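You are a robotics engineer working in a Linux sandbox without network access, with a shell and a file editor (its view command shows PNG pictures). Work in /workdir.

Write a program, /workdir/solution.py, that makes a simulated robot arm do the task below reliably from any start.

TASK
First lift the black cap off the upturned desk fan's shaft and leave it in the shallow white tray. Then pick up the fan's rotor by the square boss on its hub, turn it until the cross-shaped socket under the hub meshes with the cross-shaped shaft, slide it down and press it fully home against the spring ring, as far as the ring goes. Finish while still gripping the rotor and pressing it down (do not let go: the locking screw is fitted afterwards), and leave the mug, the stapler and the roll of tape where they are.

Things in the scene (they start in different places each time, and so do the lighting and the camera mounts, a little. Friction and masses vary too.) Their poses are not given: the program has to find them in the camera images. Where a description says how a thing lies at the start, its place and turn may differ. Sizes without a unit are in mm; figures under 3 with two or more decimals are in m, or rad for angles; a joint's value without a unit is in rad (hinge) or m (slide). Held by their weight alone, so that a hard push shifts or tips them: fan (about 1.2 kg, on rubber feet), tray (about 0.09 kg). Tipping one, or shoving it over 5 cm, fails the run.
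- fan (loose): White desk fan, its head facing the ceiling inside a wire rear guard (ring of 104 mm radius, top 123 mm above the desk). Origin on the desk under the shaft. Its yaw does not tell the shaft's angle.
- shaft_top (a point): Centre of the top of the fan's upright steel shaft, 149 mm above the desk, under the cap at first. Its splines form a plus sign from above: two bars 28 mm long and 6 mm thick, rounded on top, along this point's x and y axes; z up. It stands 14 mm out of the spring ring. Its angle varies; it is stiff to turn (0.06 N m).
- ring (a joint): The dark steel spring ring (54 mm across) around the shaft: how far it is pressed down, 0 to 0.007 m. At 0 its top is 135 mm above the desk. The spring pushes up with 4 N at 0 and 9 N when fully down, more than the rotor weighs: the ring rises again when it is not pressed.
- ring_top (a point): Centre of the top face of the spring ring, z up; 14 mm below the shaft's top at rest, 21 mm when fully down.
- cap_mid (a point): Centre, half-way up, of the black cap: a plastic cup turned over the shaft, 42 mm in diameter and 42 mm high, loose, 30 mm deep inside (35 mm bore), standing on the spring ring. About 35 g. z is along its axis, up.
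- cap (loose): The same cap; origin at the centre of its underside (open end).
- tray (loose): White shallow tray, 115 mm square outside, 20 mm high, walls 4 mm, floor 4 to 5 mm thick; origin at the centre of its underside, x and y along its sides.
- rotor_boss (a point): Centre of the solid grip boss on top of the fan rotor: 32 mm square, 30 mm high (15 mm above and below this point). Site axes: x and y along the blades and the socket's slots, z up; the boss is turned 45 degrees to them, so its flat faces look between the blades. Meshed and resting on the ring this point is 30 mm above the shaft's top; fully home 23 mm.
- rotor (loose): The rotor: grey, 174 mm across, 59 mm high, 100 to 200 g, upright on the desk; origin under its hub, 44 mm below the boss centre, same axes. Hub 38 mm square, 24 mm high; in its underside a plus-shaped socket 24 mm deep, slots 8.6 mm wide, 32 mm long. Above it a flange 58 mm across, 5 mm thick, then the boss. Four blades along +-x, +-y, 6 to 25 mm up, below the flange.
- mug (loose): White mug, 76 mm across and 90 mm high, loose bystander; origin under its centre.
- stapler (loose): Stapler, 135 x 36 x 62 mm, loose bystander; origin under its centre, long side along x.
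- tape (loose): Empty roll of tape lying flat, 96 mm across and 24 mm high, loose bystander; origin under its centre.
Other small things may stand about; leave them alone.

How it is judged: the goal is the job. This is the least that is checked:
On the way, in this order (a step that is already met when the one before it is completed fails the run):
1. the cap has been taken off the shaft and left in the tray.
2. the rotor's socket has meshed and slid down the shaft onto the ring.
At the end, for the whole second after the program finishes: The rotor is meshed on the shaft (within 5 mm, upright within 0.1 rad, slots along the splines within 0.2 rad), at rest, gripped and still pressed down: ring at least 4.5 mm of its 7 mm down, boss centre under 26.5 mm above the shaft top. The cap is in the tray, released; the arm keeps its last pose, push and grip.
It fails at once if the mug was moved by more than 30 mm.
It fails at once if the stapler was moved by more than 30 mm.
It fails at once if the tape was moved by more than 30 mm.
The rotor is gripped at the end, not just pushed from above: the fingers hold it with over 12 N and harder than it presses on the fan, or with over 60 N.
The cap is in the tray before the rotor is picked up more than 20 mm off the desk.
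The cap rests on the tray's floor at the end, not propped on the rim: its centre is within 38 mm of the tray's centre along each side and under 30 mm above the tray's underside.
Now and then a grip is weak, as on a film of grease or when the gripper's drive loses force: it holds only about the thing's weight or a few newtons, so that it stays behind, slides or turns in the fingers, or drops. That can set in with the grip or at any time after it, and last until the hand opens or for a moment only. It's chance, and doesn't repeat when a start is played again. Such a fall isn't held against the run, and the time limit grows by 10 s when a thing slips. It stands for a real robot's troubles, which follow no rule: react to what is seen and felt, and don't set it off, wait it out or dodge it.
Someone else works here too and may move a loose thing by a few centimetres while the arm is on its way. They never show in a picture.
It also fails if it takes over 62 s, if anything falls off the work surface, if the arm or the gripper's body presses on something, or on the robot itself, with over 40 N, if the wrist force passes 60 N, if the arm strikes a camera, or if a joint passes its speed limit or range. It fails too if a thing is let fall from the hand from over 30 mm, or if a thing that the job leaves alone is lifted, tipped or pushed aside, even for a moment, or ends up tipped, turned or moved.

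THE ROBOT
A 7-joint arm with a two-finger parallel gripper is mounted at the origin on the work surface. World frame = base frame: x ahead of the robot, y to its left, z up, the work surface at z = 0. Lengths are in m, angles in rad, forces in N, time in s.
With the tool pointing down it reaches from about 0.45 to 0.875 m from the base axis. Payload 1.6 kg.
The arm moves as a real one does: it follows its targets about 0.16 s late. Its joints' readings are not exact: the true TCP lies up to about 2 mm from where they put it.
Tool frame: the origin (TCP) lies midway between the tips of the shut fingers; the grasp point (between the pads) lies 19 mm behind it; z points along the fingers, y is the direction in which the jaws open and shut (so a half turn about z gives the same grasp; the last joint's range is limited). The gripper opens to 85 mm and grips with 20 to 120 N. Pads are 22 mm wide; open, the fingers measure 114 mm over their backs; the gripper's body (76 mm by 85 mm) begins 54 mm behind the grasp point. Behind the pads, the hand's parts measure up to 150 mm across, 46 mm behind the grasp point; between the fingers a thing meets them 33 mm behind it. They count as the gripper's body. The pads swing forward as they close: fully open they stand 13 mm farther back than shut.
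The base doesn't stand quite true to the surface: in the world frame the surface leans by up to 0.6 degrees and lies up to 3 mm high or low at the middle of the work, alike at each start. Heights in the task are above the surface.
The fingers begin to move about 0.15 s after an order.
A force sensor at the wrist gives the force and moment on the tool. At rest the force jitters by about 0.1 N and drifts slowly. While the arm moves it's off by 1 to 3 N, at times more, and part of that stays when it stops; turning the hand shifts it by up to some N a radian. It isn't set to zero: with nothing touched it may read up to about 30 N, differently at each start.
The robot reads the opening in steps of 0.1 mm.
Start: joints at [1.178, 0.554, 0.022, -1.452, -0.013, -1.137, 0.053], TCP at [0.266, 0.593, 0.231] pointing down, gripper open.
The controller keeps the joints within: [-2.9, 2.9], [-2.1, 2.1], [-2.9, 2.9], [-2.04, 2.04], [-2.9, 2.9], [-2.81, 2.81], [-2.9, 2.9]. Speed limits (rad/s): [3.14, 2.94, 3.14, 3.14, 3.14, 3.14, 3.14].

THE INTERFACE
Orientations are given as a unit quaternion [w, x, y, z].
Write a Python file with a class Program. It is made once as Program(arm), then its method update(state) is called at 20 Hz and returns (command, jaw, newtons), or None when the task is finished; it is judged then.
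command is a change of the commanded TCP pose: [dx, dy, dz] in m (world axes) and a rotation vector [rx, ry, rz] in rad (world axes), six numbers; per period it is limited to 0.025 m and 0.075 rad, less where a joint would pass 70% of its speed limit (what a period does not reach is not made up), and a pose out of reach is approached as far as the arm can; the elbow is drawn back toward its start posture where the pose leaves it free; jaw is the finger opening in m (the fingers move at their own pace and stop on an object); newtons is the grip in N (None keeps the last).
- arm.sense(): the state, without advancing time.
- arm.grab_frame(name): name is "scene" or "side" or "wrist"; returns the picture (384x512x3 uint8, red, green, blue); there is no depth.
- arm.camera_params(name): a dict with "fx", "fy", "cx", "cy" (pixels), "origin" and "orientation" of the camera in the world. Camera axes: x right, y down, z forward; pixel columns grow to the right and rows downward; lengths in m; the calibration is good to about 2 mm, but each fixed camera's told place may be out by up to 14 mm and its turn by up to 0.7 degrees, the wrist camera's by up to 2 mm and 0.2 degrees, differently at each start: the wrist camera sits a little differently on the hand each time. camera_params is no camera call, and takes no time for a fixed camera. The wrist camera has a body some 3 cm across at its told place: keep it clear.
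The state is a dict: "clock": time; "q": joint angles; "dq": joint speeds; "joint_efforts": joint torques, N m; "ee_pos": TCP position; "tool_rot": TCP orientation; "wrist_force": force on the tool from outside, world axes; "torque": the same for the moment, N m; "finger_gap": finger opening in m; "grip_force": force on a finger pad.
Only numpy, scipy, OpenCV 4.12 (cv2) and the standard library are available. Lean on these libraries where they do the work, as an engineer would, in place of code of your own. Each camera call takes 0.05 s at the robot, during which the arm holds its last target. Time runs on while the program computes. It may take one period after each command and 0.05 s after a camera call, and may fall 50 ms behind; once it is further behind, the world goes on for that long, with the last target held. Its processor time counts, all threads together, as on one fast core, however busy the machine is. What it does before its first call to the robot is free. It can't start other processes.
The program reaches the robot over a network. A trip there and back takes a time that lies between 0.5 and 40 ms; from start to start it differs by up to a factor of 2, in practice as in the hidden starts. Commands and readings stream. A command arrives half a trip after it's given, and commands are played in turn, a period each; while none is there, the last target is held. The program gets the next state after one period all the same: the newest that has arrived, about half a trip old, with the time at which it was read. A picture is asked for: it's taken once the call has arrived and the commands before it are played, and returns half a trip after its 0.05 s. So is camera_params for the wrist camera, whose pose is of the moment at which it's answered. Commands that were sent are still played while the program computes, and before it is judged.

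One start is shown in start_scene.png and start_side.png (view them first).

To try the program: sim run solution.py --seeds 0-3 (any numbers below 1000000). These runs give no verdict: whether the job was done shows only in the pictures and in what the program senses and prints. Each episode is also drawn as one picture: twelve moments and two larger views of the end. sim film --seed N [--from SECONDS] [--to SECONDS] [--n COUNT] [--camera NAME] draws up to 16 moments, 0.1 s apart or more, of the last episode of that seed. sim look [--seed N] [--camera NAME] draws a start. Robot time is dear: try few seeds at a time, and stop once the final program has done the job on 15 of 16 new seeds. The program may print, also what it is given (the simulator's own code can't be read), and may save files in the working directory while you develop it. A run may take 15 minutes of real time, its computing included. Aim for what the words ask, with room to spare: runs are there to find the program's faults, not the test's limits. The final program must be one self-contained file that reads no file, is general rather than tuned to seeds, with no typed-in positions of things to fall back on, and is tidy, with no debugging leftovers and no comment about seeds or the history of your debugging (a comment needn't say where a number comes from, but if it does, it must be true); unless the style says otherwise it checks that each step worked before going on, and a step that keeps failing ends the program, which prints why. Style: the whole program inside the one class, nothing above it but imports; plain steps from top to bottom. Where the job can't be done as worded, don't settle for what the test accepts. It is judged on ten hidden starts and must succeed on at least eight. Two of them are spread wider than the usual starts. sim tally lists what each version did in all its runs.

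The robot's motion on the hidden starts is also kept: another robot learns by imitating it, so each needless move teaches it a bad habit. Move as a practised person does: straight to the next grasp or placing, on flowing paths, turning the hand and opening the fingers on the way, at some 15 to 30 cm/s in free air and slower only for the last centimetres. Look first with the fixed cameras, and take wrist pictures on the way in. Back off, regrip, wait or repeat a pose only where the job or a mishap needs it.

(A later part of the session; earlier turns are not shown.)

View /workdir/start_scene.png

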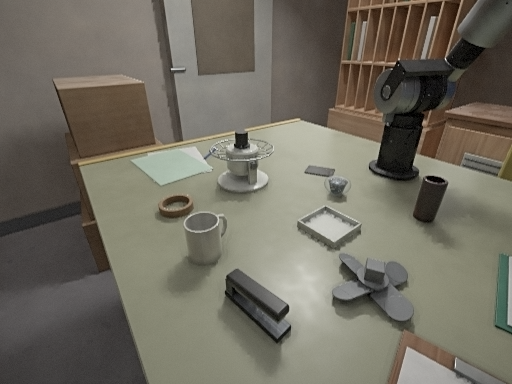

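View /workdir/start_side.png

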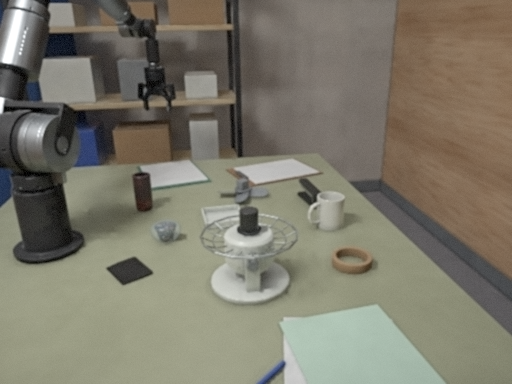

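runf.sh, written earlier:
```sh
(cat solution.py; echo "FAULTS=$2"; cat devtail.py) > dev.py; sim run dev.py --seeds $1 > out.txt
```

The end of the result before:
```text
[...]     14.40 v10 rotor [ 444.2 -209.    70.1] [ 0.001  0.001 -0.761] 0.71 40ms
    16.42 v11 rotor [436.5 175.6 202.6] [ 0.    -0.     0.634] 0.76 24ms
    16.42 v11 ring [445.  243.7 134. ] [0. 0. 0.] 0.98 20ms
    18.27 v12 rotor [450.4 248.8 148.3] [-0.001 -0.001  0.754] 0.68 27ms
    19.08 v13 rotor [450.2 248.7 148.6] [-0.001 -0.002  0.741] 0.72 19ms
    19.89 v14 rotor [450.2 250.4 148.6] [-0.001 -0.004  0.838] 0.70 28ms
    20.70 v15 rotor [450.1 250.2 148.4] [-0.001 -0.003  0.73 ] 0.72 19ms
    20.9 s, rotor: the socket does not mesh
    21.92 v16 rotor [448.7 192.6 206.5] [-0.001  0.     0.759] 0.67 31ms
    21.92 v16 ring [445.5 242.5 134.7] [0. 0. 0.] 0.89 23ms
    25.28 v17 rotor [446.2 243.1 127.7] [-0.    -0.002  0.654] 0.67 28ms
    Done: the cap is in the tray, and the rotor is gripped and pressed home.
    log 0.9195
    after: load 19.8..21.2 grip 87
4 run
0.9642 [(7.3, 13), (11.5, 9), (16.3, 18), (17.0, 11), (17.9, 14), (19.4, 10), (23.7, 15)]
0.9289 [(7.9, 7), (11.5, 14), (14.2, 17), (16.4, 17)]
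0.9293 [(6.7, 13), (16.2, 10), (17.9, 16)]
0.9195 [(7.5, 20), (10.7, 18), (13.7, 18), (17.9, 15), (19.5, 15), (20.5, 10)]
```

```bash
cd /workdir && cat solution.py
```

```bash
cd /workdir && sim tally; cat devtail.py; cat runf.sh
```

```text
from collections import deque
from types import SimpleNamespace

import cv2
import numpy as np
from scipy.optimize import least_squares
from scipy.spatial.transform import Rotation, Slerp


class Program:
    """Puts the fan's cap in the tray, then fits the rotor on the shaft and presses it home.

    Each step is a generator that yields one command per period. A step whose check fails raises
    RuntimeError and is tried again. Units: m, rad, N, s. A thing's place is the centre of its
    underside; the fan's place is the centre of the spring ring's top.
    """

    DT = 0.05
    PICTURE_AGE = 0.056         # how old a wrist picture is when the call returns
    BASE, UP = np.zeros(3), np.array([0.0, 0.0, 1.0])
    QUARTER = np.pi / 2
    TRIES = 4
    RING_HEIGHT = 0.135
    SHAFT_LENGTH = 0.014        # out of the ring
    RING_TRAVEL = 0.007
    TRAY_FLOOR = 0.0045
    CAP_SIZE, BOSS_SIZE = 0.042, 0.032
    CAP_GRASP, ROTOR_GRASP = 0.014, 0.034       # TCP above the thing's underside
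    CAP_GRIP, ROTOR_GRIP, FIRM_GRIP = 20.0, 40.0, 80.0
    PRESS = 13.0                # at least: the spring takes 9 N, the rest bears on the ring's stop

    def __init__(self, arm):
        cv2.setNumThreads(1)
        self.arm = arm
        self.outlines = self.make_outlines()
        self.track = deque(maxlen=8)
        self.velocity, self.spin = np.zeros(3), np.zeros(3)
        self.jaw, self.newtons = 0.085, self.CAP_GRIP
        self.held = None            # name, width, place and turn in the tool frame, and doubt about its height
        self.shaft_turn = None      # until the bare shaft has been seen
        self.steps = self.job()

    def update(self, state):
        self.note(state)
        return next(self.steps, None)

    # ---------------------------------------------------------------- the job

    def job(self):
        self.survey()
        for name, pick, place in (("cap", self.pick_cap, self.place_cap), ("rotor", self.pick_rotor, self.fit_rotor)):
            for attempt in range(self.TRIES):
                try:
                    if attempt:
                        yield from self.back_off()
                    if not self.held:
                        yield from pick(lost=attempt > 0)
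                    if self.held:
                        yield from place()
                    break
                except RuntimeError as reason:
                    print(f"{self.clock:.1f} s, {name}: {reason}")
            else:
                print(f"Giving up: the {name} step failed {self.TRIES} times.")
                return
        print("Done: the cap is in the tray, and the rotor is gripped and pressed home.")

    def pick_cap(self, lost):
        self.jaw = 0.072
        cap = (yield from self.search(self.spot_cap, [self.target, self.tray, self.fan])) if lost else self.fan
        if self.off_tray_centre(cap) < 0.024:
            return
        if self.on_shaft(cap):
            # Turned so that the camera still sees the bare shaft when the hand leaves for the tray.
            away = (self.side * (self.bearing(cap - self.tray) - self.bearing(cap))) % (2 * np.pi)
            aim = self.pointing_down(self.bearing(cap) + self.side * np.clip(away - 0.9, 0.5, 1.6))
            self.fan, aim = yield from self.close_in(self.see_capped_fan, cap, aim, 0.125, 0.065)
            yield from self.grasp("cap", self.fan, aim, 0.15)
        else:
            cap, aim = yield from self.close_in(self.see_loose_cap, cap, self.aim_at_loose_cap(cap), 0.15, 0.08)
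            yield from self.move(cap - aim.apply([0, 0, 0.035]), aim, speed=0.1, leave=0.005, then=0.03)
            yield from self.grasp("cap", cap, aim, 0.025)

    def place_cap(self):
        aim, from_shaft = self.within_wrist_range(self.aim, self.tray, 1.8), self.on_shaft(self.held_place())
        height = max(self.target[2] + 0.075, 0.2)
        yield from self.move(self.clear_above(height), self.aim, speed=0.2, leave=0.04, then=0.17)
        over_tray = self.tray * [1, 1, 0] + (height - 0.06 if from_shaft else height) * self.UP
        if from_shaft:
            yield from self.move(over_tray, aim, leave=np.linalg.norm(over_tray - self.target) - 0.08, then=0.22)
            self.see_shaft(self.look())
        yield from self.move(over_tray, aim, leave=0.05, then=0.2)
        self.tray, _ = yield from self.close_in(self.see_tray, self.tray, aim, 0.115, 0.06)
        room = self.away_from(self.fan, self.tray, 0.2) + self.away_from(self.BASE, self.tray, 0.43)
        yield from self.set_down(self.tray + self.limit(room, 0.015) + self.TRAY_FLOOR * self.UP, aim)
        yield from self.move(self.tray + 0.15 * self.UP, aim, leave=0.045, then=0.2)
        cap = self.spot_cap(self.look(), self.tray, 0.06)
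        if cap is None or self.off_tray_centre(cap) > 0.034:
            raise RuntimeError("it is not in the tray")

    def pick_rotor(self, lost):
        self.jaw = 0.062
        hand = self.aim if lost else self.pointing_down(self.bearing(self.rotor) + self.side)
        if lost and (self.target[2] > 0.2 or np.linalg.norm((self.target - self.rotor)[:2]) > 0.04):
            guess, _ = self.locate("rotor", [self.look_fixed("scene"), self.look_fixed("side")], [self.fan])
            near_fan = np.linalg.norm((self.target - self.fan)[:2]) < 0.11
            places = [self.fan, guess, self.tray] if near_fan else [guess, self.tray, self.fan]
            self.rotor = yield from self.search(self.spot_rotor, places)
        if not self.on_shaft(self.rotor):
            hand = self.within_wrist_range(hand, self.rotor, 1.0)
        aim = self.square_to(self.rotor_turn, hand)
        self.rotor, aim = yield from self.close_in(self.see_rotor, self.rotor, aim, 0.14, 0.075)
        yield from self.grasp("rotor", self.rotor, aim, 0.15)

    def fit_rotor(self):
        if not self.on_shaft(self.held_place()):
            yield from self.lift_rotor()
            yield from self.line_up()
            yield from self.mesh()
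        yield from self.press_home()

    def lift_rotor(self):
        """Lift it clear of the mug and the guard. If it is seen or felt to slip, put it back for a new grip."""
        if self.target[2] < 0.1:
            from_guard = self.away_from(self.fan, self.target, 0.195)
            if from_guard.any():        # a dropped rotor may lie with a blade under the guard
                beside = self.target + from_guard + 0.05 * self.UP
                yield from self.move(beside, self.aim, speed=0.1, leave=0.005, then=0.1)
            yield from self.move(self.clear_above(0.23), self.aim, leave=0.095, then=0.28)
            self.see_held(self.look())
            if self.held.place[2] > self.ROTOR_GRASP + 0.009 or self.grip < 0.3 * self.newtons:
                yield from self.set_down(self.rotor, self.aim)
                raise RuntimeError("it slips in the fingers, put back")
        elif self.target[2] < 0.21:
            yield from self.move(self.clear_above(0.24), self.aim, speed=0.15, leave=0.02, then=0.1)
        self.newtons = self.FIRM_GRIP

    def line_up(self):
        """Bring the socket over the shaft, camera first, so that the shaft shows between two blades."""
        lead = np.interp(np.hypot(*self.fan[:2]), [0.44, 0.54], [1.5, 0.9])
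        hand = self.pointing_down(self.bearing(self.fan) + self.side * lead)
        height = 0.06
        for _ in range(4):
            goal, hand = self.over_shaft(height, hand)
            entry = goal - hand.apply([0.065, 0, 0])
            yield from self.move(entry, hand, leave=0.015, then=0.11)
            yield from self.move(entry + hand.apply([0.03, 0, 0.02]), hand, speed=0.08, leave=0.026, then=0.08)
            view = self.look()
            self.see_held(view)
            if not self.see_shaft(view):
                height += 0.015
            elif self.angle_between(self.over_shaft(0, hand)[1], view.hand) < 0.3:
                yield from self.move(*self.over_shaft(0.010, hand), speed=0.14)
                return
        raise RuntimeError("the shaft cannot be seen")

    def over_shaft(self, height, hand):
        """The hand's pose that holds the socket's mouth at this height over the shaft, slots along the splines."""
        turn = hand * self.held.turn if self.shaft_turn is None else self.shaft_turn
        aims = [turn * Rotation.from_euler("z", k * self.QUARTER) * self.held.turn.inv() for k in range(4)]
        aim = min(aims, key=lambda aim: self.angle_between(aim, hand))
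        return self.fan + (self.SHAFT_LENGTH + height) * self.UP - aim.apply(self.held.place), aim

    def mesh(self):
        """Slide down the shaft, giving way to side forces. While it sits on top, turn and circle under a light load."""
        aim, forces, stuck = self.aim, [], 0
        for _ in range(5):
            yield self.command(-0.02 * self.DT * self.UP)
            forces.append(self.force)
        if np.linalg.norm((self.tcp - self.target)[:2]) > 0.002:
            yield from self.catch_up(self.target, 0.001)
        self.unloaded = np.median(forces, axis=0)
        while (depth := self.depth()) < 0.008:
            load = self.force - self.unloaded
            shift, turn = self.give_way(load), np.zeros(3)
            if load[2] < 3.0:
                shift[2] = -self.DT * (0.008 if stuck and depth < 0.005 else 0.014 if depth < 0.003 else 0.03)
            else:
                stuck += 1
                shift[2] = self.tcp[2] - 0.0006 - self.target[2]
                if stuck > 8:
                    phase = stuck - 8
                    shift[:2] += 0.00002 * phase * np.array([np.cos(0.4 * phase), np.sin(0.4 * phase)])
                    turn = (Rotation.from_euler("z", 0.1 * np.sin(0.3 * phase)) * aim * self.aim.inv()).as_rotvec()
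                if stuck % 15 == 8:
                    self.see_held(self.look())
                if stuck > 55:
                    raise RuntimeError("the socket does not mesh")
            yield self.command(shift, turn)
            self.check_grip()

    def press_home(self):
        """Press until the force shows the ring's stop, then make sure of the depth and the grip."""
        self.newtons = self.FIRM_GRIP
        home = self.SHAFT_LENGTH + self.RING_TRAVEL
        for _ in range(self.TRIES):
            steady, ring_met = 0, self.tcp[2]
            for _ in range(120):
                load = self.force - self.unloaded
                shift = self.give_way(load)
                ring_met = self.tcp[2] if load[2] < 2.5 else ring_met
                if load[2] < self.PRESS:
                    near_stop = load[2] > 7.0 or self.depth() + self.tcp[2] - self.target[2] > home - 0.002
                    shift[2], steady = -self.DT * (0.005 if near_stop else 0.02), 0
                elif load[2] > 2 * self.PRESS:
                    shift[2], steady = 0.004 * self.DT, 0
                else:
                    steady += 1
                yield self.command(shift)
                self.check_grip()
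                if steady == 7:
                    break
            before = self.held.place[2]
            self.see_held(self.look())
            if self.depth() < (home - 0.008 if ring_met - self.tcp[2] > 0.0045 else home - 0.002):
                raise RuntimeError("it stopped short of the ring's stop")
            if steady == 7 and self.grip > 0.8 * self.FIRM_GRIP and abs(self.held.place[2] - before) < 0.003:
                return
            print(f"{self.clock:.1f} s, rotor: the grip is weak, gripping again on the shaft")
            resting = self.held_place() + self.RING_TRAVEL * self.UP
            yield from self.move(self.tcp + self.RING_TRAVEL * self.UP, self.aim, speed=0.05)
            yield from self.open_jaw(0.05)
            yield from self.grasp("rotor", resting, self.aim, 0.05)
            self.newtons = self.FIRM_GRIP
            self.see_held(self.look())
        raise RuntimeError("the grip stays too weak to press")

    def depth(self):
        """How far the socket's mouth is below the shaft's top."""
        return self.fan[2] + self.SHAFT_LENGTH - self.held_place()[2]

    def held_place(self):
        return self.tcp + self.hand.apply(self.held.place)

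    def on_shaft(self, place):
        return np.linalg.norm((place - self.fan)[:2]) < 0.012 and abs(place[2] - self.fan[2]) < 0.009

    def off_tray_centre(self, place):
        return abs(self.tray_turn.inv().apply(place - self.tray)[:2]).max()

    # ---------------------------------------------------------------- handling

    def close_in(self, see, place, aim, high, low):
        """Come down over a thing, correcting its place and the hand's turn from wrist pictures on the way."""
        height, leave = high, 0.035
        for _ in range(5):
            yield from self.move(place - aim.apply([0, 0, height]), aim, leave=leave, then=0.15)
            seen, leave = see(self.look(), place, aim), 0.015
            if seen is None:
                height = max(height, high) + 0.03
                continue
            change = np.linalg.norm((seen[0] - place)[:2])
            place, aim = seen
            if height == low and change < 0.012:
                return place, aim
            height = low
        raise RuntimeError("the wrist camera does not find what it looks for")

    def grasp(self, name, place, aim, speed):
        depth, width, self.newtons = {"cap": (self.CAP_GRASP, self.CAP_SIZE, self.CAP_GRIP),
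                                      "rotor": (self.ROTOR_GRASP, self.BOSS_SIZE, self.ROTOR_GRIP)}[name]
        goal = place - aim.apply([0, 0, depth])
        yield from self.move(goal, aim, speed=speed)
        yield from self.catch_up(goal, 0.006)
        for _ in range(3):
            self.jaw, firm = 0.0, 0
            for _ in range(20):
                self.unloaded = self.force if self.gap > width + 0.008 else self.unloaded
                yield from self.wait(1)
                firm = firm + 1 if self.grip > 0.6 * self.newtons else 0
                if firm == 2:
                    break
            if abs(self.gap - width) > 0.006 and (firm == 2 or self.gap < width):
                raise RuntimeError("the fingers did not close on it squarely")
            if firm == 2:
                turn = aim.inv() if name == "cap" else self.pointing_down(np.pi / 4)
                self.held = SimpleNamespace(name=name, width=width, place=depth * self.UP, turn=turn, doubt=0.008)
                return
            print(f"{self.clock:.1f} s, {name}: the grip is weak, gripping again")
            yield from self.open_jaw(width + 0.018)
        raise RuntimeError("the grip stays weak")

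    def check_grip(self):
        if self.held and self.gap < self.held.width - 0.008:
            self.held = None
            raise RuntimeError("it slipped out of the fingers")

    def open_jaw(self, width):
        self.jaw, self.held = width, None
        for _ in range(14):
            yield from self.wait(1)
            if self.gap > width - 0.014 and self.grip < 1.0:
                break

    def set_down(self, place, aim):
< truncated lines 296-562 >
...he fan."""
        bare = self.shaft_turn is not None or (reach > 0.1 and self.see_shaft(view))
        best = (0.4, None, 0.0)
        for height, inner, outer in ((0.0, 0.085, 1.0), (0.114, 0.055, 0.11), (self.RING_HEIGHT, 0.02 * bare, 0.055)):
            places = self.grid(np.r_[near[:2], height], round(reach / 0.003), 0.003)
            distance = np.linalg.norm((places - self.fan)[..., :2], axis=2)
            allowed = (distance >= inner) & (distance < outer) & (abs(near[2] - height) < 0.06 or reach > 0.1)
            if not allowed.any():
                continue
            score, angle = self.match("cap", view, places)
            if height < 0.01 and reach > 0.1:       # what was dark from the start is something else
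                first = self.sample(self.first_views[0].light, self.project(self.first_views[0], places))
                allowed &= cv2.erode(first, np.ones((5, 5))) > np.median(first) - 0.6
            spot = np.unravel_index((score * allowed).argmax(), score.shape)
            if score[spot] > best[0]:
                best = (score[spot], places[spot], angle[spot])
        self.cap_turn = Rotation.from_euler("z", best[2] - np.pi / 4)
        return best[1]

    def see_loose_cap(self, view, near, aim):
        place = self.spot_cap(view, near, 0.05)
        if place is None:
            return None
        place = place + self.TRAY_FLOOR * self.UP * (self.off_tray_centre(place) < 0.1)
        return place, self.aim_at_loose_cap(place)

    def find(self, kind, view, near, reach):
        """Match a thing's shape around a place, then fit its outline."""
        is_round = kind in ("ring", "capped")
        step = 0.002 if is_round else 0.004
        places = self.grid(near, round(reach / step), step)
        score, angle = self.match(kind, view, places)
        best = np.unravel_index(score.argmax(), score.shape)
        if is_round:
            pose = np.r_[self.snap(kind, view, places[best]), 0, 0, 0]
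            return self.fit(kind, view, view.level, pose, [0.01, 0.01, 0.004, 0, 0, 0], (2.5, 2, 1.5), view.hidden)
        image, pose = view.tint if kind == "rotor" else -view.white, np.r_[places[best], 0, 0, angle[best]]
        return self.fit(kind, view, image, pose, [0.01, 0.01, 0.004, 0, 0, 0.2], (12, 5, 2), view.hidden)

    def snap(self, kind, view, place):
        """The place nearby where most of a dark, round outline has an edge, however faint: its shadow has fewer."""
        points, normals, _ = self.outlines[kind]
        places = self.grid(place, 12, 0.0005).reshape(-1, 1, 3)
        inside, outside = (self.project(view, places + points + normals * gap) for gap in (-0.001, 0.001))
        rise = self.sample(view.light, outside) - self.sample(view.light, inside)
        votes = np.sqrt(np.clip(rise, 0, 0.4)) * (1 - self.sample(view.hidden, outside))
        return places[votes.sum(1).argmax(), 0]

    # ---------------------------------------------------------------- pictures

    def look_fixed(self, name):
        lens = self.arm.camera_params(name)
        return self.make_view(self.arm.grab_frame(name), lens, lens["origin"], self.rotation(lens["orientation"]))

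    def look(self):
        picture = self.arm.grab_frame("wrist")
        self.note(self.arm.sense())
        return self.wrist_view(picture)

    def wrist_view(self, picture):
        """The view from where the hand was when the picture was taken; masks mark the fingers and what they hold."""
        clocks, places, turns = zip(*self.track)
        moment = max(clocks[-1] - self.PICTURE_AGE, clocks[0])
        tcp = np.array([np.interp(moment, clocks, axis) for axis in np.transpose(places)])
        hand = Slerp(clocks, Rotation.concatenate(turns))(moment)
        view = self.make_view(picture, self.lens, tcp + hand.apply(self.eye_place), hand * self.eye_turn)
        view.tcp, view.hand = tcp, hand
        pads = self.project(view, tcp + hand.apply([[0.011, side * self.gap / 2, 0] for side in (-1, 1)]))
        rows, columns = np.ogrid[:picture.shape[0], :picture.shape[1]]
        beyond = abs(columns - pads[:, 0].mean()) - 0.55 * np.ptp(pads[:, 0])
        fingers = (beyond > -10) & (rows > pads[0, 1] + np.clip(2 * (beyond - 30), 0, 45)) | (rows > 365)
        view.fingers = np.pad(fingers[3:-3, 3:-3].astype(np.float32), 3, constant_values=1)
        view.hidden = view.fingers.copy()
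        if self.held:
            points = self.held.turn.apply(self.outlines[self.held.name][0]) + self.held.place
            pixels = self.project(view, tcp + hand.apply(points)).astype(np.int32)
            shape = pixels if self.held.name == "rotor" else cv2.convexHull(pixels)
            cv2.fillPoly(view.hidden, [shape], 1.0)
            cv2.polylines(view.hidden, [shape], True, 1.0, 12)
        return view

    @staticmethod
    def make_view(picture, lens, origin, orientation):
        """A camera's matrix, and mixes of brightness and yellow tint: the desk is tinted, the parts are not."""
        red, green, blue = cv2.split(picture.astype(np.float32))
        level = (red + green + blue) / 3 + 6
        light, tint = np.log(level), cv2.GaussianBlur(((red + green) / 2 - blue) / level, (0, 0), 0.7)
        inner = np.array([[lens["fx"], 0, lens["cx"]], [0, lens["fy"], lens["cy"]], [0, 0, 1]])
        back = orientation.inv().as_matrix()
        return SimpleNamespace(origin=np.array(origin), matrix=inner @ np.c_[back, -back @ origin],
                               level=level / 150, light=light, tint=tint, white=light - 6 * tint,
                               grey=-tint * np.exp(0.4 * light), not_rotor=tint + 0.2 * light,
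                               hidden=np.pad(np.zeros_like(light)[1:-1, 1:-1], 1, constant_values=1))

    @staticmethod
    def project(view, points):
        pixels = points @ view.matrix[:, :3].T + view.matrix[:, 3]
        return pixels[..., :2] / pixels[..., 2:]

    @staticmethod
    def sample(image, pixels):
        return cv2.remap(image, pixels.astype(np.float32), None, cv2.INTER_LINEAR, borderMode=cv2.BORDER_REPLICATE)

    @staticmethod
    def grid(centre, cells, step):
        y, x = np.mgrid[-cells:cells + 1, -cells:cells + 1] * step
        return np.dstack([x, y, 0 * x]) + centre

    def match(self, kind, view, places):
        """How well a thing's shape from above fits at each place of a grid, and at which angle."""
        image, height, size = {"rotor": (view.grey, 0.014, 0.1), "tray": (view.white, 0.014, 0.08),
                               "ring": (-view.light, 0.0, 0.04), "capped": (-view.light, 0.0, 0.055),
                               "cap": (-view.light - 2 * view.tint, 0.033, 0.036)}[kind]
        step = places[0, 1, 0] - places[0, 0, 0]
        margin = int(size / step)
        y, x = np.mgrid[-margin:places.shape[0] + margin, -margin:places.shape[1] + margin] * step
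        pixels = self.project(view, places[0, 0] + np.dstack([x, y, 0 * x + height]))
        plan = self.sample(image, pixels)
        plan[self.sample(view.hidden, pixels) > 0] = np.median(plan)
        x, y, _ = self.grid(0, margin, step).transpose(2, 0, 1)
        angles = np.arange(1 if kind in ("ring", "capped") else 8) * self.QUARTER / 8
        scores = []
        for angle in angles:
            across, along = np.sort(np.abs([x * np.cos(angle) + y * np.sin(angle),
                                            y * np.cos(angle) - x * np.sin(angle)]), axis=0)
            if kind == "rotor":
                shape = np.hypot(np.maximum(along - 0.064, 0), across) < 0.022
            elif kind == "tray":
                shape = along < 0.0575
            elif kind == "cap":     # round if it stands, square if it lies
                shape = (along < 0.021) & (np.hypot(x, y) < 0.027)
            else:
                shape = np.hypot(x, y) < 0.027
            if kind == "capped":    # the cap's top, as the camera sees it against the ring's plane
                ray = places.mean((0, 1)) - view.origin
                grow = self.CAP_SIZE / (-ray[2] - self.CAP_SIZE)
                shape |= np.hypot(x - grow * ray[0], y - grow * ray[1]) < 0.021 * (1 + grow)
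            score = cv2.matchTemplate(plan, shape.astype(np.float32), cv2.TM_CCOEFF_NORMED)
            scores.append(score * self.three_blades(plan, angle, margin, step) if kind == "rotor" else score)
        return np.max(scores, 0), angles[np.argmax(scores, 0)]

    @staticmethod
    def three_blades(plan, angle, margin, step):
        """Near 1 where at least three blades stand out from the gaps beside them; less for a bar like the stapler."""
        smooth, turns = cv2.blur(plan, (3, 3)), angle + np.arange(8) * np.pi / 4
        shifts = np.round(0.065 / step * np.c_[np.sin(turns), np.cos(turns)]).astype(int)
        around = np.array([smooth[margin + a:a - margin, margin + b:b - margin] for a, b in shifts])
        gaps = around[1::2]
        blades = np.sort(around[::2] - (gaps + np.roll(gaps, 1, axis=0)) / 2, axis=0)
        return np.clip(0.4 + blades[1] / np.maximum(blades[3], 1e-3), 0.4, 1.0)

    def match_fan(self, view, places):
        """How much each place looks like the fan from the side: a lone dark cap on a white housing and base."""
        toward = (view.origin - places) * [1, 1, 0]
        toward /= np.linalg.norm(toward, axis=2, keepdims=True)
        aside = np.cross(self.UP, toward)

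        def at(image, *spots):      # in mm toward the camera, aside and up
            points = [places + (a * toward + b * aside + z * self.UP) / 1000 for a, b, z in spots]
            return np.array([self.sample(image, self.project(view, point)) for point in points])

        cap = at(view.light, (0, 0, 150), (0, 0, 175), (0, 11, 163), (0, -11, 163)).mean(0)
        housing = at(view.light, (45, 0, 120), (20, 38, 122), (20, -38, 122)).min(0)
        around = at(view.light, (0, 36, 172), (0, -36, 172), (-20, 0, 200)).min(0)
        body = at(view.white, (50, 25, 10), (50, -25, 10), (0, 60, 10), (0, -60, 10), (45, 0, 120)).mean(0)
        desk = np.median(at(view.white, (130, 0, 0), (0, 115, 0), (0, -115, 0), (90, 80, 0), (90, -80, 0)), 0)
        neutral = np.clip((0.2 - at(view.tint, (0, 0, 155), (0, 0, 170)).mean(0)) / 0.1, 0.3, 1)
        score = neutral * np.cbrt(np.clip([housing - cap, around - cap + 0.1, 2 * (body - desk)], 0, 1).prod(0))
        return score, np.zeros_like(score)

    def fit(self, kind, view, image, pose, spread, reaches, hidden):
        """Fit an outline to the edges where `image` rises outward, searching ever closer (`reaches`, in pixels).

        A pose is a place and xyz Euler angles; `spread` says how unsure each part is, 0 holding it fixed.
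        Returns the pose and the share of the visible outline that lies on an edge.
        """
        points, normals, walls = self.outlines[kind]
        start, spread = np.array(pose, float), np.array(spread)
        pose, free = start.copy(), spread > 0
        for reach in reaches:
            turn = Rotation.from_euler("xyz", pose[3:])
            facing = ((view.origin - pose[:3] - turn.apply(points)) * turn.apply(normals)).sum(1) > 0
            rim = points + walls * facing[:, None]      # where a wall shows, its foot is the outline
            world = turn.apply(rim) + pose[:3]
            pixels = self.project(view, world)
            seen = self.sample(hidden, pixels[None])[0] == 0
            if kind in ("capped", "cap"):
                seen &= np.isin(np.arange(len(rim)), cv2.convexHull(pixels.astype(np.float32), returnPoints=False))
            if seen.sum() < 16:
                return pose, 0.0
            along = self.project(view, world + 1e-3 * turn.apply(np.cross(self.UP, normals))) - pixels
            along /= np.linalg.norm(along, axis=1, keepdims=True)
            out = along[:, ::-1] * [-1, 1]
            offsets = np.arange(-reach - 1, reach + 1.1, 0.5)
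            line = pixels[:, None] + out[:, None] * offsets[:, None]
            profile = sum(self.sample(image, line + k * along[:, None]) for k in (-1, 0, 1)) / 3
            rise = profile[:, 4:] - profile[:, :-4]
            peak = rise[:, 1:-1].argmax(1) + 1
            before, top, after = (rise[np.arange(len(peak)), peak + k] for k in (-1, 0, 1))
            shift = offsets[peak + 2] + 0.25 * np.clip((before - after) / (before - 2 * top + after - 1e-9), -1, 1)
            edge = pixels + out * shift[:, None]
            weight = seen * np.clip(top / max(np.percentile(top[seen], 60), 0.03), 0, 1)

            def misfit(change):
                trial = start.copy()
                trial[free] += change * spread[free]
                moved = self.project(view, Rotation.from_euler("xyz", trial[3:]).apply(rim) + trial[:3])
                return ((moved - edge) * out).sum(1)

            change = np.clip((pose - start)[free] / spread[free], -2, 2)
            change = least_squares(lambda trial: np.r_[weight * misfit(trial), 0.3 * trial], change, bounds=(-2, 2),
                                   loss="cauchy", f_scale=reach / 5, max_nfev=8, ftol=1e-3).x
            pose[free] = start[free] + change * spread[free]
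        return pose, np.mean(((abs(misfit(change)) < 1) & (weight > 0.3))[seen])

    def make_outlines(self):
        """For each thing: points on its edges, their outward normals, and the way down the wall from each.

        The sizes are those that show in the wrist pictures, where round parts have facets and edges are blurred.
        """
        def arc(radius, count, span=np.pi):
            angles = ((np.arange(count) + 0.5) / count * 2 - 1) * span
            normals = np.c_[np.cos(angles), np.sin(angles), 0 * angles]
            return radius * normals, normals

        def fourfold(*parts):
            turns = [Rotation.from_euler("z", k * self.QUARTER) for k in range(4)]
            return [np.vstack([turn.apply(part) for turn in turns]) for part in parts]

        tip, tip_normals = arc(0.023, 15, 1.45)
        edge = np.c_[np.linspace(0.032, 0.062, 9), np.full(9, 0.023), np.zeros(9)]
        blade = np.vstack([edge * [1, -1, 1], tip + [0.064, 0, 0], edge[::-1]])
        blade_normals = np.vstack([np.tile([0, -1, 0], (9, 1)), tip_normals, np.tile([0, 1, 0], (9, 1))])
        pitch = Rotation.from_euler("x", 0.35)
        wall = np.c_[np.full(15, 0.0581), np.linspace(-0.048, 0.048, 15), np.full(15, 0.02)]
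        cap, normals = arc(0.0207, 48)
        ring, top = 0.02645 * normals, cap + self.CAP_SIZE * self.UP
        ring_wall = np.tile(-0.004 * self.UP, (48, 1))
        return {
            "rotor": fourfold(pitch.apply(blade) + 0.017 * self.UP, pitch.apply(blade_normals), 0 * blade),
            "tray": fourfold(wall, np.tile([1, 0, 0], (15, 1)), np.tile(-0.02 * self.UP, (15, 1))),
            "ring": [ring, normals, ring_wall],
            "cap": [np.vstack([cap, top]), np.vstack([normals, normals]), np.zeros((96, 3))],
            "capped": [np.vstack([ring, top]), np.vstack([normals, normals]), np.vstack([ring_wall, 0 * top])],
        }
```

```text
version 1, probe.py: 4 runs, on seeds 0-3; peak wrist force 0 N, highest fall 0 mm, largest shift of a thing to be left alone 0 mm
version 2, explore.py: 1 runs, on seeds 0; peak wrist force 1 N, highest fall 0 mm, largest shift of a thing to be left alone 0 mm
version 3, probe.py: 56 runs, on seeds 4-27,100-131; peak wrist force 0 N, highest fall 0 mm, largest shift of a thing to be left alone 0 mm
version 4, dev.py: 2 runs, on seeds 0-1; peak wrist force 49 N, highest fall 3 mm, largest shift of a thing to be left alone 0 mm
version 5, dev.py: 4 runs, on seeds 0-3; peak wrist force 43 N, highest fall 0 mm, largest shift of a thing to be left alone 0 mm
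version 6, dev.py: 8 runs, on seeds 4-11; peak wrist force 37 N, highest fall 0 mm, largest shift of a thing to be left alone 0 mm
version 7, dev.py: 4 runs, on seeds 0-3; peak wrist force 30 N, highest fall 283 mm, largest shift of a thing to be left alone 0 mm
version 8, dev.py: 4 runs, on seeds 2-5; peak wrist force 30 N, highest fall 283 mm, largest shift of a thing to be left alone 9 mm
version 9, dev.py: 3 runs, on seeds 126-128; peak wrist force 31 N, highest fall 0 mm, largest shift of a thing to be left alone 0 mm
version 10, dev.py: 4 runs, on seeds 8-11; peak wrist force 23 N, highest fall 0 mm, largest shift of a thing to be left alone 0 mm
The program as it stands hasn't run.

import pickle as _p, time as _t, os as _os
_Base=Program
np.set_printoptions(suppress=True)
class _Arm:
    def __init__(s,a): s.a=a; s.frames=[]
    def grab_frame(s,n):
        f=s.a.grab_frame(n); s.frames.append((n,f)); return f
    def __getattr__(s,k): return getattr(s.a,k)
class Program(_Base):
    def __init__(s,arm):
        s.L=dict(log=[],views=[],fits=[],fixed=[]); super().__init__(_Arm(arm))
    def update(s,st):
        c=super().update(st)
        s.L['log'].append((st,s.target.copy(),s.heading(s.aim),s.jaw))
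        if c is None or st['clock']>60: s.dump()
        elif len(s.L['log'])%100==0 and 0: s.dump()
        return c
    def dump(s):
        s.L['eye']=(s.eye_place,s.eye_turn.as_quat(),s.lens)
        key='%.4f'%abs(s.L['fixed'][0][1]['origin'][0])
        _p.dump(s.L,open(f'data/run_{key}.pkl','wb')); print('log',key)
    def look_fixed(s,n):
        v=super().look_fixed(n); s.L['fixed'].append((s.arm.frames[-1][1],s.arm.camera_params(n))); v.idx=-1; return v
    def look(s,*a,**k):
        v=super().look(*a,**k); v.idx=len(s.L['views'])
        s.L['views'].append(dict(im=s.arm.frames[-1][1],t=s.clock,tcp=v.tcp,hand=v.hand.as_quat(),track=[(t,p,r.as_quat()) for t,p,r in s.track],matrix=v.matrix,origin=v.origin,gap=s.gap,held=s.held and dict(name=s.held.name,width=s.held.width,place=s.held.place.copy(),turn=s.held.turn.as_quat()))); return v
    def fit(s,kind,view,*a,**k):
        t=_t.process_time(); r=super().fit(kind,view,*a,**k)
        s.L['fits'].append((view.idx,kind,r[0].copy(),r[1]))
        print('%.2f v%d %s'%(s.clock,view.idx,kind),(r[0]*1000)[:3].round(1),r[0][3:].round(3),'%.2f %dms'%(r[1],1000*(_t.process_time()-t))); return r
    def see_shaft(s,v):
        r=super().see_shaft(v); print('   shaft',r,r and round(s.shaft_turn.as_rotvec()[2],3)); return r
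    def see_held(s,v):
        r=super().see_held(v); print('   held',(s.held.place*1e3).round(1),s.held.turn.apply([0,0,1]).round(3)); return r
    def survey(s):
        super().survey(); print('rough',s.fan.round(3),s.tray.round(3),s.rotor.round(3))
    def spot_cap(s,*a):
        r=super().spot_cap(*a); print('   spot_cap',r); return r
try: FAULTS
except NameError: FAULTS={}
_P2=Program
class Program(_P2):
    t_held={}; 
    def update(s,st):
        c=super().update(st)
        key='%.4f'%abs(s.L['fixed'][0][1]['origin'][0])
        if s.held: s.t_held.setdefault(s.held.name,(st['clock'],s.held.width))
        for n,(t,w) in s.t_held.items():
            f=FAULTS.get(key,{}).get(n)
            if f and c is not None and f[0]<=st['clock']-t<f[0]+f[1]:
                return c[0],w+.003,c[2]
        return c
_P3=Program
class Program(_P3):
    end=None
    def update(s,st):
        if s.end is None:
            c=super().update(st)
            if c is not None: return c
            s.end=[]
        s.end.append((st['wrist_force'][2]-s.unloaded[2],st['grip_force']))
        if len(s.end)<22: return np.zeros(6),s.jaw,s.newtons
        print('after: load %.1f..%.1f grip %.0f'%(np.min(s.end,0)[0],np.max(s.end,0)[0],np.min(s.end,0)[1]))
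_P4=Program
class Program(_P4):
    did=set()
    def F(s,k):
        if not s.L['fixed']: return None
        v=FAULTS.get('%.4f'%abs(s.L['fixed'][0][1]['origin'][0]),{}).get(k)
        return None if k in s.did else v
    def line_up(s):
        if s.F('fanshift'): s.fan=s.fan+s.F('fanshift'); s.did.add('fanshift')
        yield from super().line_up()
    def see_shaft(s,v):
        r=super().see_shaft(v)
        if r and s.held and s.held.name=='rotor' and s.F('err'):
            e=s.F('err'); s.did.add('err'); s.fan=s.fan+[e[0],e[1],0]; s.shaft_turn=Rotation.from_euler('z',e[2])*s.shaft_turn
        return r
    def see_rotor(s,*a):
        r=super().see_rotor(*a)
        if r and s.F('rotshift'): r=(r[0]+s.F('rotshift'),r[1]); s.did.add('rotshift')
        return r
    def note(s,st):
        super().note(st)
        for k,on in(('weakgrasp',s.newtons==40),('weaklift',s.newtons==40 and s.held is not None),('weakcap',s.newtons==20)):
            if s.F(k) and on and s.jaw==0: s.grip=min(s.grip,3.); s.seen=k
            elif s.F(k) and getattr(s,'seen',0)==k and s.jaw>0: s.did.add(k)
(cat solution.py; echo "FAULTS=$2"; cat devtail.py) > dev.py; sim run dev.py --seeds $1 > out.txt
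```

```bash
cd /workdir && sed -n 294,565p solution.py
```

```text

    def set_down(self, place, aim):
        """Lower the held thing to a place, the last millimetres by feel, and open the hand."""
        goal, doubt = place - aim.apply(self.held.place), self.held.doubt
        yield from self.move(goal + doubt * self.UP, aim, speed=0.15)
        unloaded = self.force[2]
        while self.force[2] - unloaded < 3.0 and self.target[2] > goal[2] - doubt:
            yield self.command(-0.007 * self.DT * self.UP)
            self.check_grip()
        if self.force[2] - unloaded >= 3.0:
            yield self.command((self.tcp[2] + 0.0005 - self.target[2]) * self.UP)
        yield from self.open_jaw(self.held.width + 0.018)

    def give_way(self, load):
        sideways = load * [1, 1, 0]
        size = np.linalg.norm(sideways)
        return sideways / max(size, 1e-9) * np.clip(size - 1.5, 0, 8) * 0.0006 * self.DT

    def back_off(self):
        """After a mishap: come to a stop, open the hand if it is empty, and rise clear."""
        stop = self.target + 0.15 * self.velocity
        if not self.held and self.jaw == 0.0:
            self.jaw = np.clip(self.gap + 0.02, 0.062, 0.085)
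            yield from self.move(stop, self.aim)
            yield from self.open_jaw(self.jaw)
        yield from self.move(stop + 0.035 * self.UP, self.aim, speed=0.15, leave=0.015, then=0.1)

    def search(self, spot, places):
        """Look for a lost thing from high over each of these places in turn."""
        for place in places:
            aim = self.within_wrist_range(self.pointing_down(self.heading(self.aim)), place, 1.8)
            if self.target[2] < 0.2:
                yield from self.move(self.clear_above(0.27), aim, leave=0.05, then=0.2)
            yield from self.move(np.r_[place[:2], 0.27], aim)
            found = spot(self.look(), place * [1, 1, 0], 0.21)
            if found is not None:
                return found
        raise RuntimeError("it cannot be found")

    def clear_above(self, height):
        return np.r_[self.target[:2], height]

    @staticmethod
    def away_from(obstacle, place, clearance):
        """The level shift that would put a place this far from an obstacle; zero if it is already."""
        way = (place - obstacle) * [1, 1, 0]
        return way * max(clearance / (np.linalg.norm(way) + 1e-9) - 1, 0.0)

    def within_wrist_range(self, hand, place, most):
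        """The hand turned back to at most this angle from the arm's plane, or less near the base."""
        angle = (self.heading(hand) - self.bearing(place) + np.pi) % (2 * np.pi) - np.pi
        room = most - np.interp(np.hypot(*place[:2]), [0.42, 0.49], [1.0, 0.0])
        return Rotation.from_euler("z", np.clip(angle, -most, room) - angle) * hand

    def aim_at_loose_cap(self, cap):
        """Square to the cap or, beside the guard or the base, leaning away from them with the hand's narrow side."""
        from_guard = self.away_from(self.fan, cap, 0.2) * (cap[2] < 0.05)
        lean = self.limit(5.5 * from_guard + 4.0 * self.away_from(self.BASE, cap, 0.44), 0.55)
        if not lean.any():
            return self.square_to(self.cap_turn, self.within_wrist_range(self.aim, cap, 1.0))
        yaw = self.bearing(lean if lean @ cap > 0 else -lean)
        return Rotation.from_rotvec(np.cross(self.UP, lean)) * self.pointing_down(yaw)

    # ---------------------------------------------------------------- motion

    def note(self, state):
        self.clock, self.gap, self.grip = state["clock"], state["finger_gap"], state["grip_force"]
        self.tcp, self.force = np.array(state["ee_pos"]), np.array(state["wrist_force"])
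        self.hand = self.rotation(state["tool_rot"])
        if not self.track or self.clock > self.track[-1][0]:
            self.track.append((self.clock, self.tcp, self.hand))

    def command(self, shift, turn=(0.0, 0.0, 0.0)):
        """One period's command. `target` and `aim` are the commanded pose; `tcp` and `hand` the measured one."""
        shift, turn = self.limit(shift, 0.024), self.limit(turn, 0.07)
        self.target, self.aim = self.target + shift, Rotation.from_rotvec(turn) * self.aim
        return np.r_[shift, turn], self.jaw, self.newtons

    def wait(self, periods):
        self.velocity, self.spin = np.zeros(3), np.zeros(3)
        for _ in range(periods):
            yield self.command(np.zeros(3))

    def move(self, goal, aim, speed=0.28, leave=0.0, then=0.0):
        """Steer to a pose and stop there or, given `leave`, hand over that far from it at about the speed `then`."""
        unloaded = self.force[2]
        for _ in range(200):
            way, turn = goal - self.target, (aim * self.aim.inv()).as_rotvec()
            distance, angle = np.linalg.norm(way), np.linalg.norm(turn)
            if distance <= leave and angle < 0.12 and leave:
                return
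            if distance < 0.001 and angle < 0.01:
                self.velocity, self.spin = np.zeros(3), np.zeros(3)
                yield self.command(way, turn)
                return
            ahead = max(distance - leave, 0.0)
            pace = min(speed, np.sqrt(then**2 + 0.8 * ahead), distance / 0.08)
            wanted = way * pace / max(distance, 1e-9)
            if distance > 0.1:      # bend the path around the base, where the arm cannot reach
                radius = np.hypot(*self.target[:2])
                outward = self.target * [1, 1, 0] / radius
                room = max(radius - min(0.45, np.hypot(*goal[:2])), 0.0)
                wanted += outward * max(0.0, -wanted @ outward - 2.0 * room)
            self.velocity = self.velocity + self.limit(wanted - self.velocity, 0.045)
            rate = self.limit(turn / max(0.18, 0.75 * ahead / max(pace, 0.05)), 1.2)
            self.spin = self.spin + self.limit(rate - self.spin, 0.25)
            yield self.command(self.velocity * self.DT, self.spin * self.DT)
            self.check_grip()
            if self.force[2] - unloaded > 12.0 and way[2] < 0:
                self.velocity = np.zeros(3)
                yield self.command(self.tcp + 0.005 * self.UP - self.target)
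                raise RuntimeError("the hand met something on its way down")
        raise RuntimeError("a move did not end")

    def catch_up(self, goal, within):
        """Let the lagging arm arrive; if it falls short of its target, steer on from where it is."""
        for _ in range(3):
            for _ in range(10):
                if np.linalg.norm(self.tcp - goal) < within:
                    return
                yield from self.wait(1)
            aim, self.target, self.aim = self.aim, self.tcp, self.hand
            yield from self.move(goal, aim, speed=0.08)
        raise RuntimeError("the arm cannot reach it")

    @staticmethod
    def limit(vector, most):
        return np.asarray(vector) * min(1.0, most / (np.linalg.norm(vector) + 1e-12))

    @staticmethod
    def rotation(quaternion):
        return Rotation.from_quat(np.roll(quaternion, -1))

    @staticmethod
    def angle_between(one, other):
        return (one * other.inv()).magnitude()

    @staticmethod
    def bearing(place):
        return np.arctan2(place[1], place[0])

    def heading(self, hand):
        return self.bearing(hand.apply([1, 0, 0]))

    @staticmethod
    def pointing_down(yaw):
        return Rotation.from_euler("xz", [np.pi, yaw])

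    def square_to(self, turn, hand):
        """Of the four grasps on a square at 45 degrees to this turn (as the boss is), the one nearest the hand."""
        grasps = [turn * self.pointing_down((k + 0.5) * self.QUARTER) for k in range(4)]
        return min(grasps, key=lambda grasp: self.angle_between(grasp, hand))

    # ---------------------------------------------------------------- finding things

    def survey(self):
        """Rough places of the fan, the tray and the rotor from the two fixed cameras."""
        self.lens = self.arm.camera_params("wrist")
        self.eye_place = self.hand.inv().apply(self.lens["origin"] - self.tcp)
        self.eye_turn = self.hand.inv() * self.rotation(self.lens["orientation"])
        self.target, self.aim, self.unloaded = self.tcp, self.hand, self.force
        self.first_views = [self.look_fixed("scene"), self.look_fixed("side")]
        fan, _ = self.locate("fan", self.first_views, [])
        self.tray, self.tray_turn = self.locate("tray", self.first_views, [fan])
        self.rotor, self.rotor_turn = self.locate("rotor", self.first_views, [fan, self.tray])
        self.fan = self.at_ring_height(fan)
        self.side = np.sign(self.bearing(fan) - self.bearing(self.rotor))

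    def locate(self, kind, views, taken):
        """The best place for a thing anywhere on the desk in front of the arm, clear of the places taken."""
        places = self.grid(np.array([0.58, 0.0, 0.0]), 80, 0.006)[:, 25:-30]
        reach = np.linalg.norm(places, axis=2)
        free = (reach > 0.38) & (reach < 0.88)
        for place in taken:
            free &= np.linalg.norm(places - place * [1, 1, 0], axis=2) > 0.13
        found = [self.match_fan(view, places) if kind == "fan" else self.match(kind, view, places) for view in views]
        # Peaks are widened, because the cameras' mounts are out by a centimetre or two.
        a, b = [cv2.GaussianBlur(cv2.dilate(np.clip(score, 0, 1)**2, np.ones((5, 5))), (0, 0), 1.5)
                for score, _ in found]
        total = free * ((np.sqrt(a) + np.sqrt(b))**2 if kind == "fan" else a + b)
        place = places[np.unravel_index(total.argmax(), total.shape)]
        near = np.linalg.norm(places - place, axis=2) < 0.03
        score, angle = max(found, key=lambda pair: pair[0][near].max())
        return place, Rotation.from_euler("z", angle[near][score[near].argmax()])

    def see_capped_fan(self, view, near, aim):
        pose, share = self.find("capped", view, self.at_ring_height(near), 0.09)
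        return (pose[:3], aim) if share > 0.5 else None

    def at_ring_height(self, place):
        return np.r_[place[:2], self.RING_HEIGHT]

    def see_tray(self, view, near, aim):
        self.see_held(view)
        pose, share = self.find("tray", view, near, 0.09)
        if share < 0.5:
            return None
        self.tray_turn = Rotation.from_euler("z", pose[5])
        return pose[:3], aim

    def see_rotor(self, view, near, aim):
        pose, share = self.find_rotor(view, near, 0.09)
        if share < 0.45:
            return None
        self.rotor_turn = Rotation.from_euler("xyz", pose[3:])
        return pose[:3], self.square_to(self.rotor_turn, aim)

    def spot_rotor(self, view, near, reach):
        """A dropped rotor, on the desk or on the fan."""
        fits = self.find_rotor(view, near, reach), self.find_rotor(view, self.fan, 0.07)
        pose, share = max(fits, key=lambda fit: fit[1])
        if share < 0.4:
            return None
        self.rotor_turn = Rotation.from_euler("xyz", pose[3:])
        return pose[:3]

    def find_rotor(self, view, near, reach):
        return self.or_leaning(view, self.find("rotor", view, near, reach), 0.6, view.hidden)

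    def or_leaning(self, view, upright, enough, hidden):
        """The upright rotor's fit, unless that is poor and a leaning rotor explains the picture clearly better."""
        if upright[1] >= enough:
            return upright
        leaning = self.fit("rotor", view, view.not_rotor, upright[0], [0.01, 0.01, 0.02, 0.3, 0.3, 0.2],
                           (16, 10, 5, 2), hidden)
        return leaning if leaning[1] > upright[1] + 0.2 else upright

    def see_shaft(self, view):
        """Update the fan's place from the ring's edge, and the shaft's angle from the bright ridges of its bars."""
        pose, share = self.find("ring", view, self.at_ring_height(self.fan), 0.07)
        if share < 0.4:
            return False
        angles = np.radians(np.arange(180))
        along = np.c_[np.cos(angles), np.sin(angles), 0 * angles][:, None, None]
        lines = (pose[:3] + 0.013 * self.UP + along * np.linspace(-0.012, 0.012, 25)[:, None]
                 + np.cross(self.UP, along) * np.linspace(-0.002, 0.002, 9)[:, None, None])
        pixels = self.project(view, lines).reshape(180, -1, 2)
        ridge = self.sample(view.light, pixels).reshape(180, 9, 25).mean(2).max(1)
        cross = ridge[:90] + ridge[90:]
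        if self.sample(view.hidden, pixels).mean() > 0.1:
            self.fan = np.r_[pose[:2], self.fan[2]] if share > 0.7 else self.fan
            return False
        if np.ptp(cross) < 0.3:
            return False
        peak = np.clip(cross - cross.min() - 0.7 * np.ptp(cross), 0, None)
        self.fan = pose[:3]
        self.shaft_turn = Rotation.from_euler("z", np.angle(peak @ np.exp(4j * angles[:90])) / 4)
        return True

    def see_held(self, view):
        """Measure how a thing sits in the hand. The same camera sees where it goes, so its mounting error cancels."""
        held = self.held
        start = np.r_[view.tcp + view.hand.apply(held.place), (view.hand * held.turn).as_euler("xyz")]
        if held.name == "cap":
            pose, share = self.fit("cap", view, view.level, start, [0.003, 0.003, 0.01, 0, 0, 0], (12, 5, 2),
                                   view.fingers)
        else:
            upright = self.fit("rotor", view, view.not_rotor, start, [0.004, 0.004, 0.012, 0, 0, 0.05], (12, 5, 2),
                               view.fingers)
            pose, share = self.or_leaning(view, upright, 0.45, view.fingers)
        if share > (0.6 if held.name == "cap" else 0.3):
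            held.place, held.doubt = view.hand.inv().apply(pose[:3] - view.tcp), 0.003
            held.turn = view.hand.inv() * Rotation.from_euler("xyz", pose[3:])
        elif self.grip < 0.05 and share < 0.15:
            self.held = None
            raise RuntimeError("it is gone from the fingers")

    def spot_cap(self, view, near, reach):
        """The cap wherever it has come to lie: a black patch of its size on the desk, in the tray or on the fan."""
        bare = self.shaft_turn is not None or (reach > 0.1 and self.see_shaft(view))
        best = (0.4, None, 0.0)
        for height, inner, outer in ((0.0, 0.085, 1.0), (0.114, 0.055, 0.11), (self.RING_HEIGHT, 0.02 * bare, 0.055)):
```

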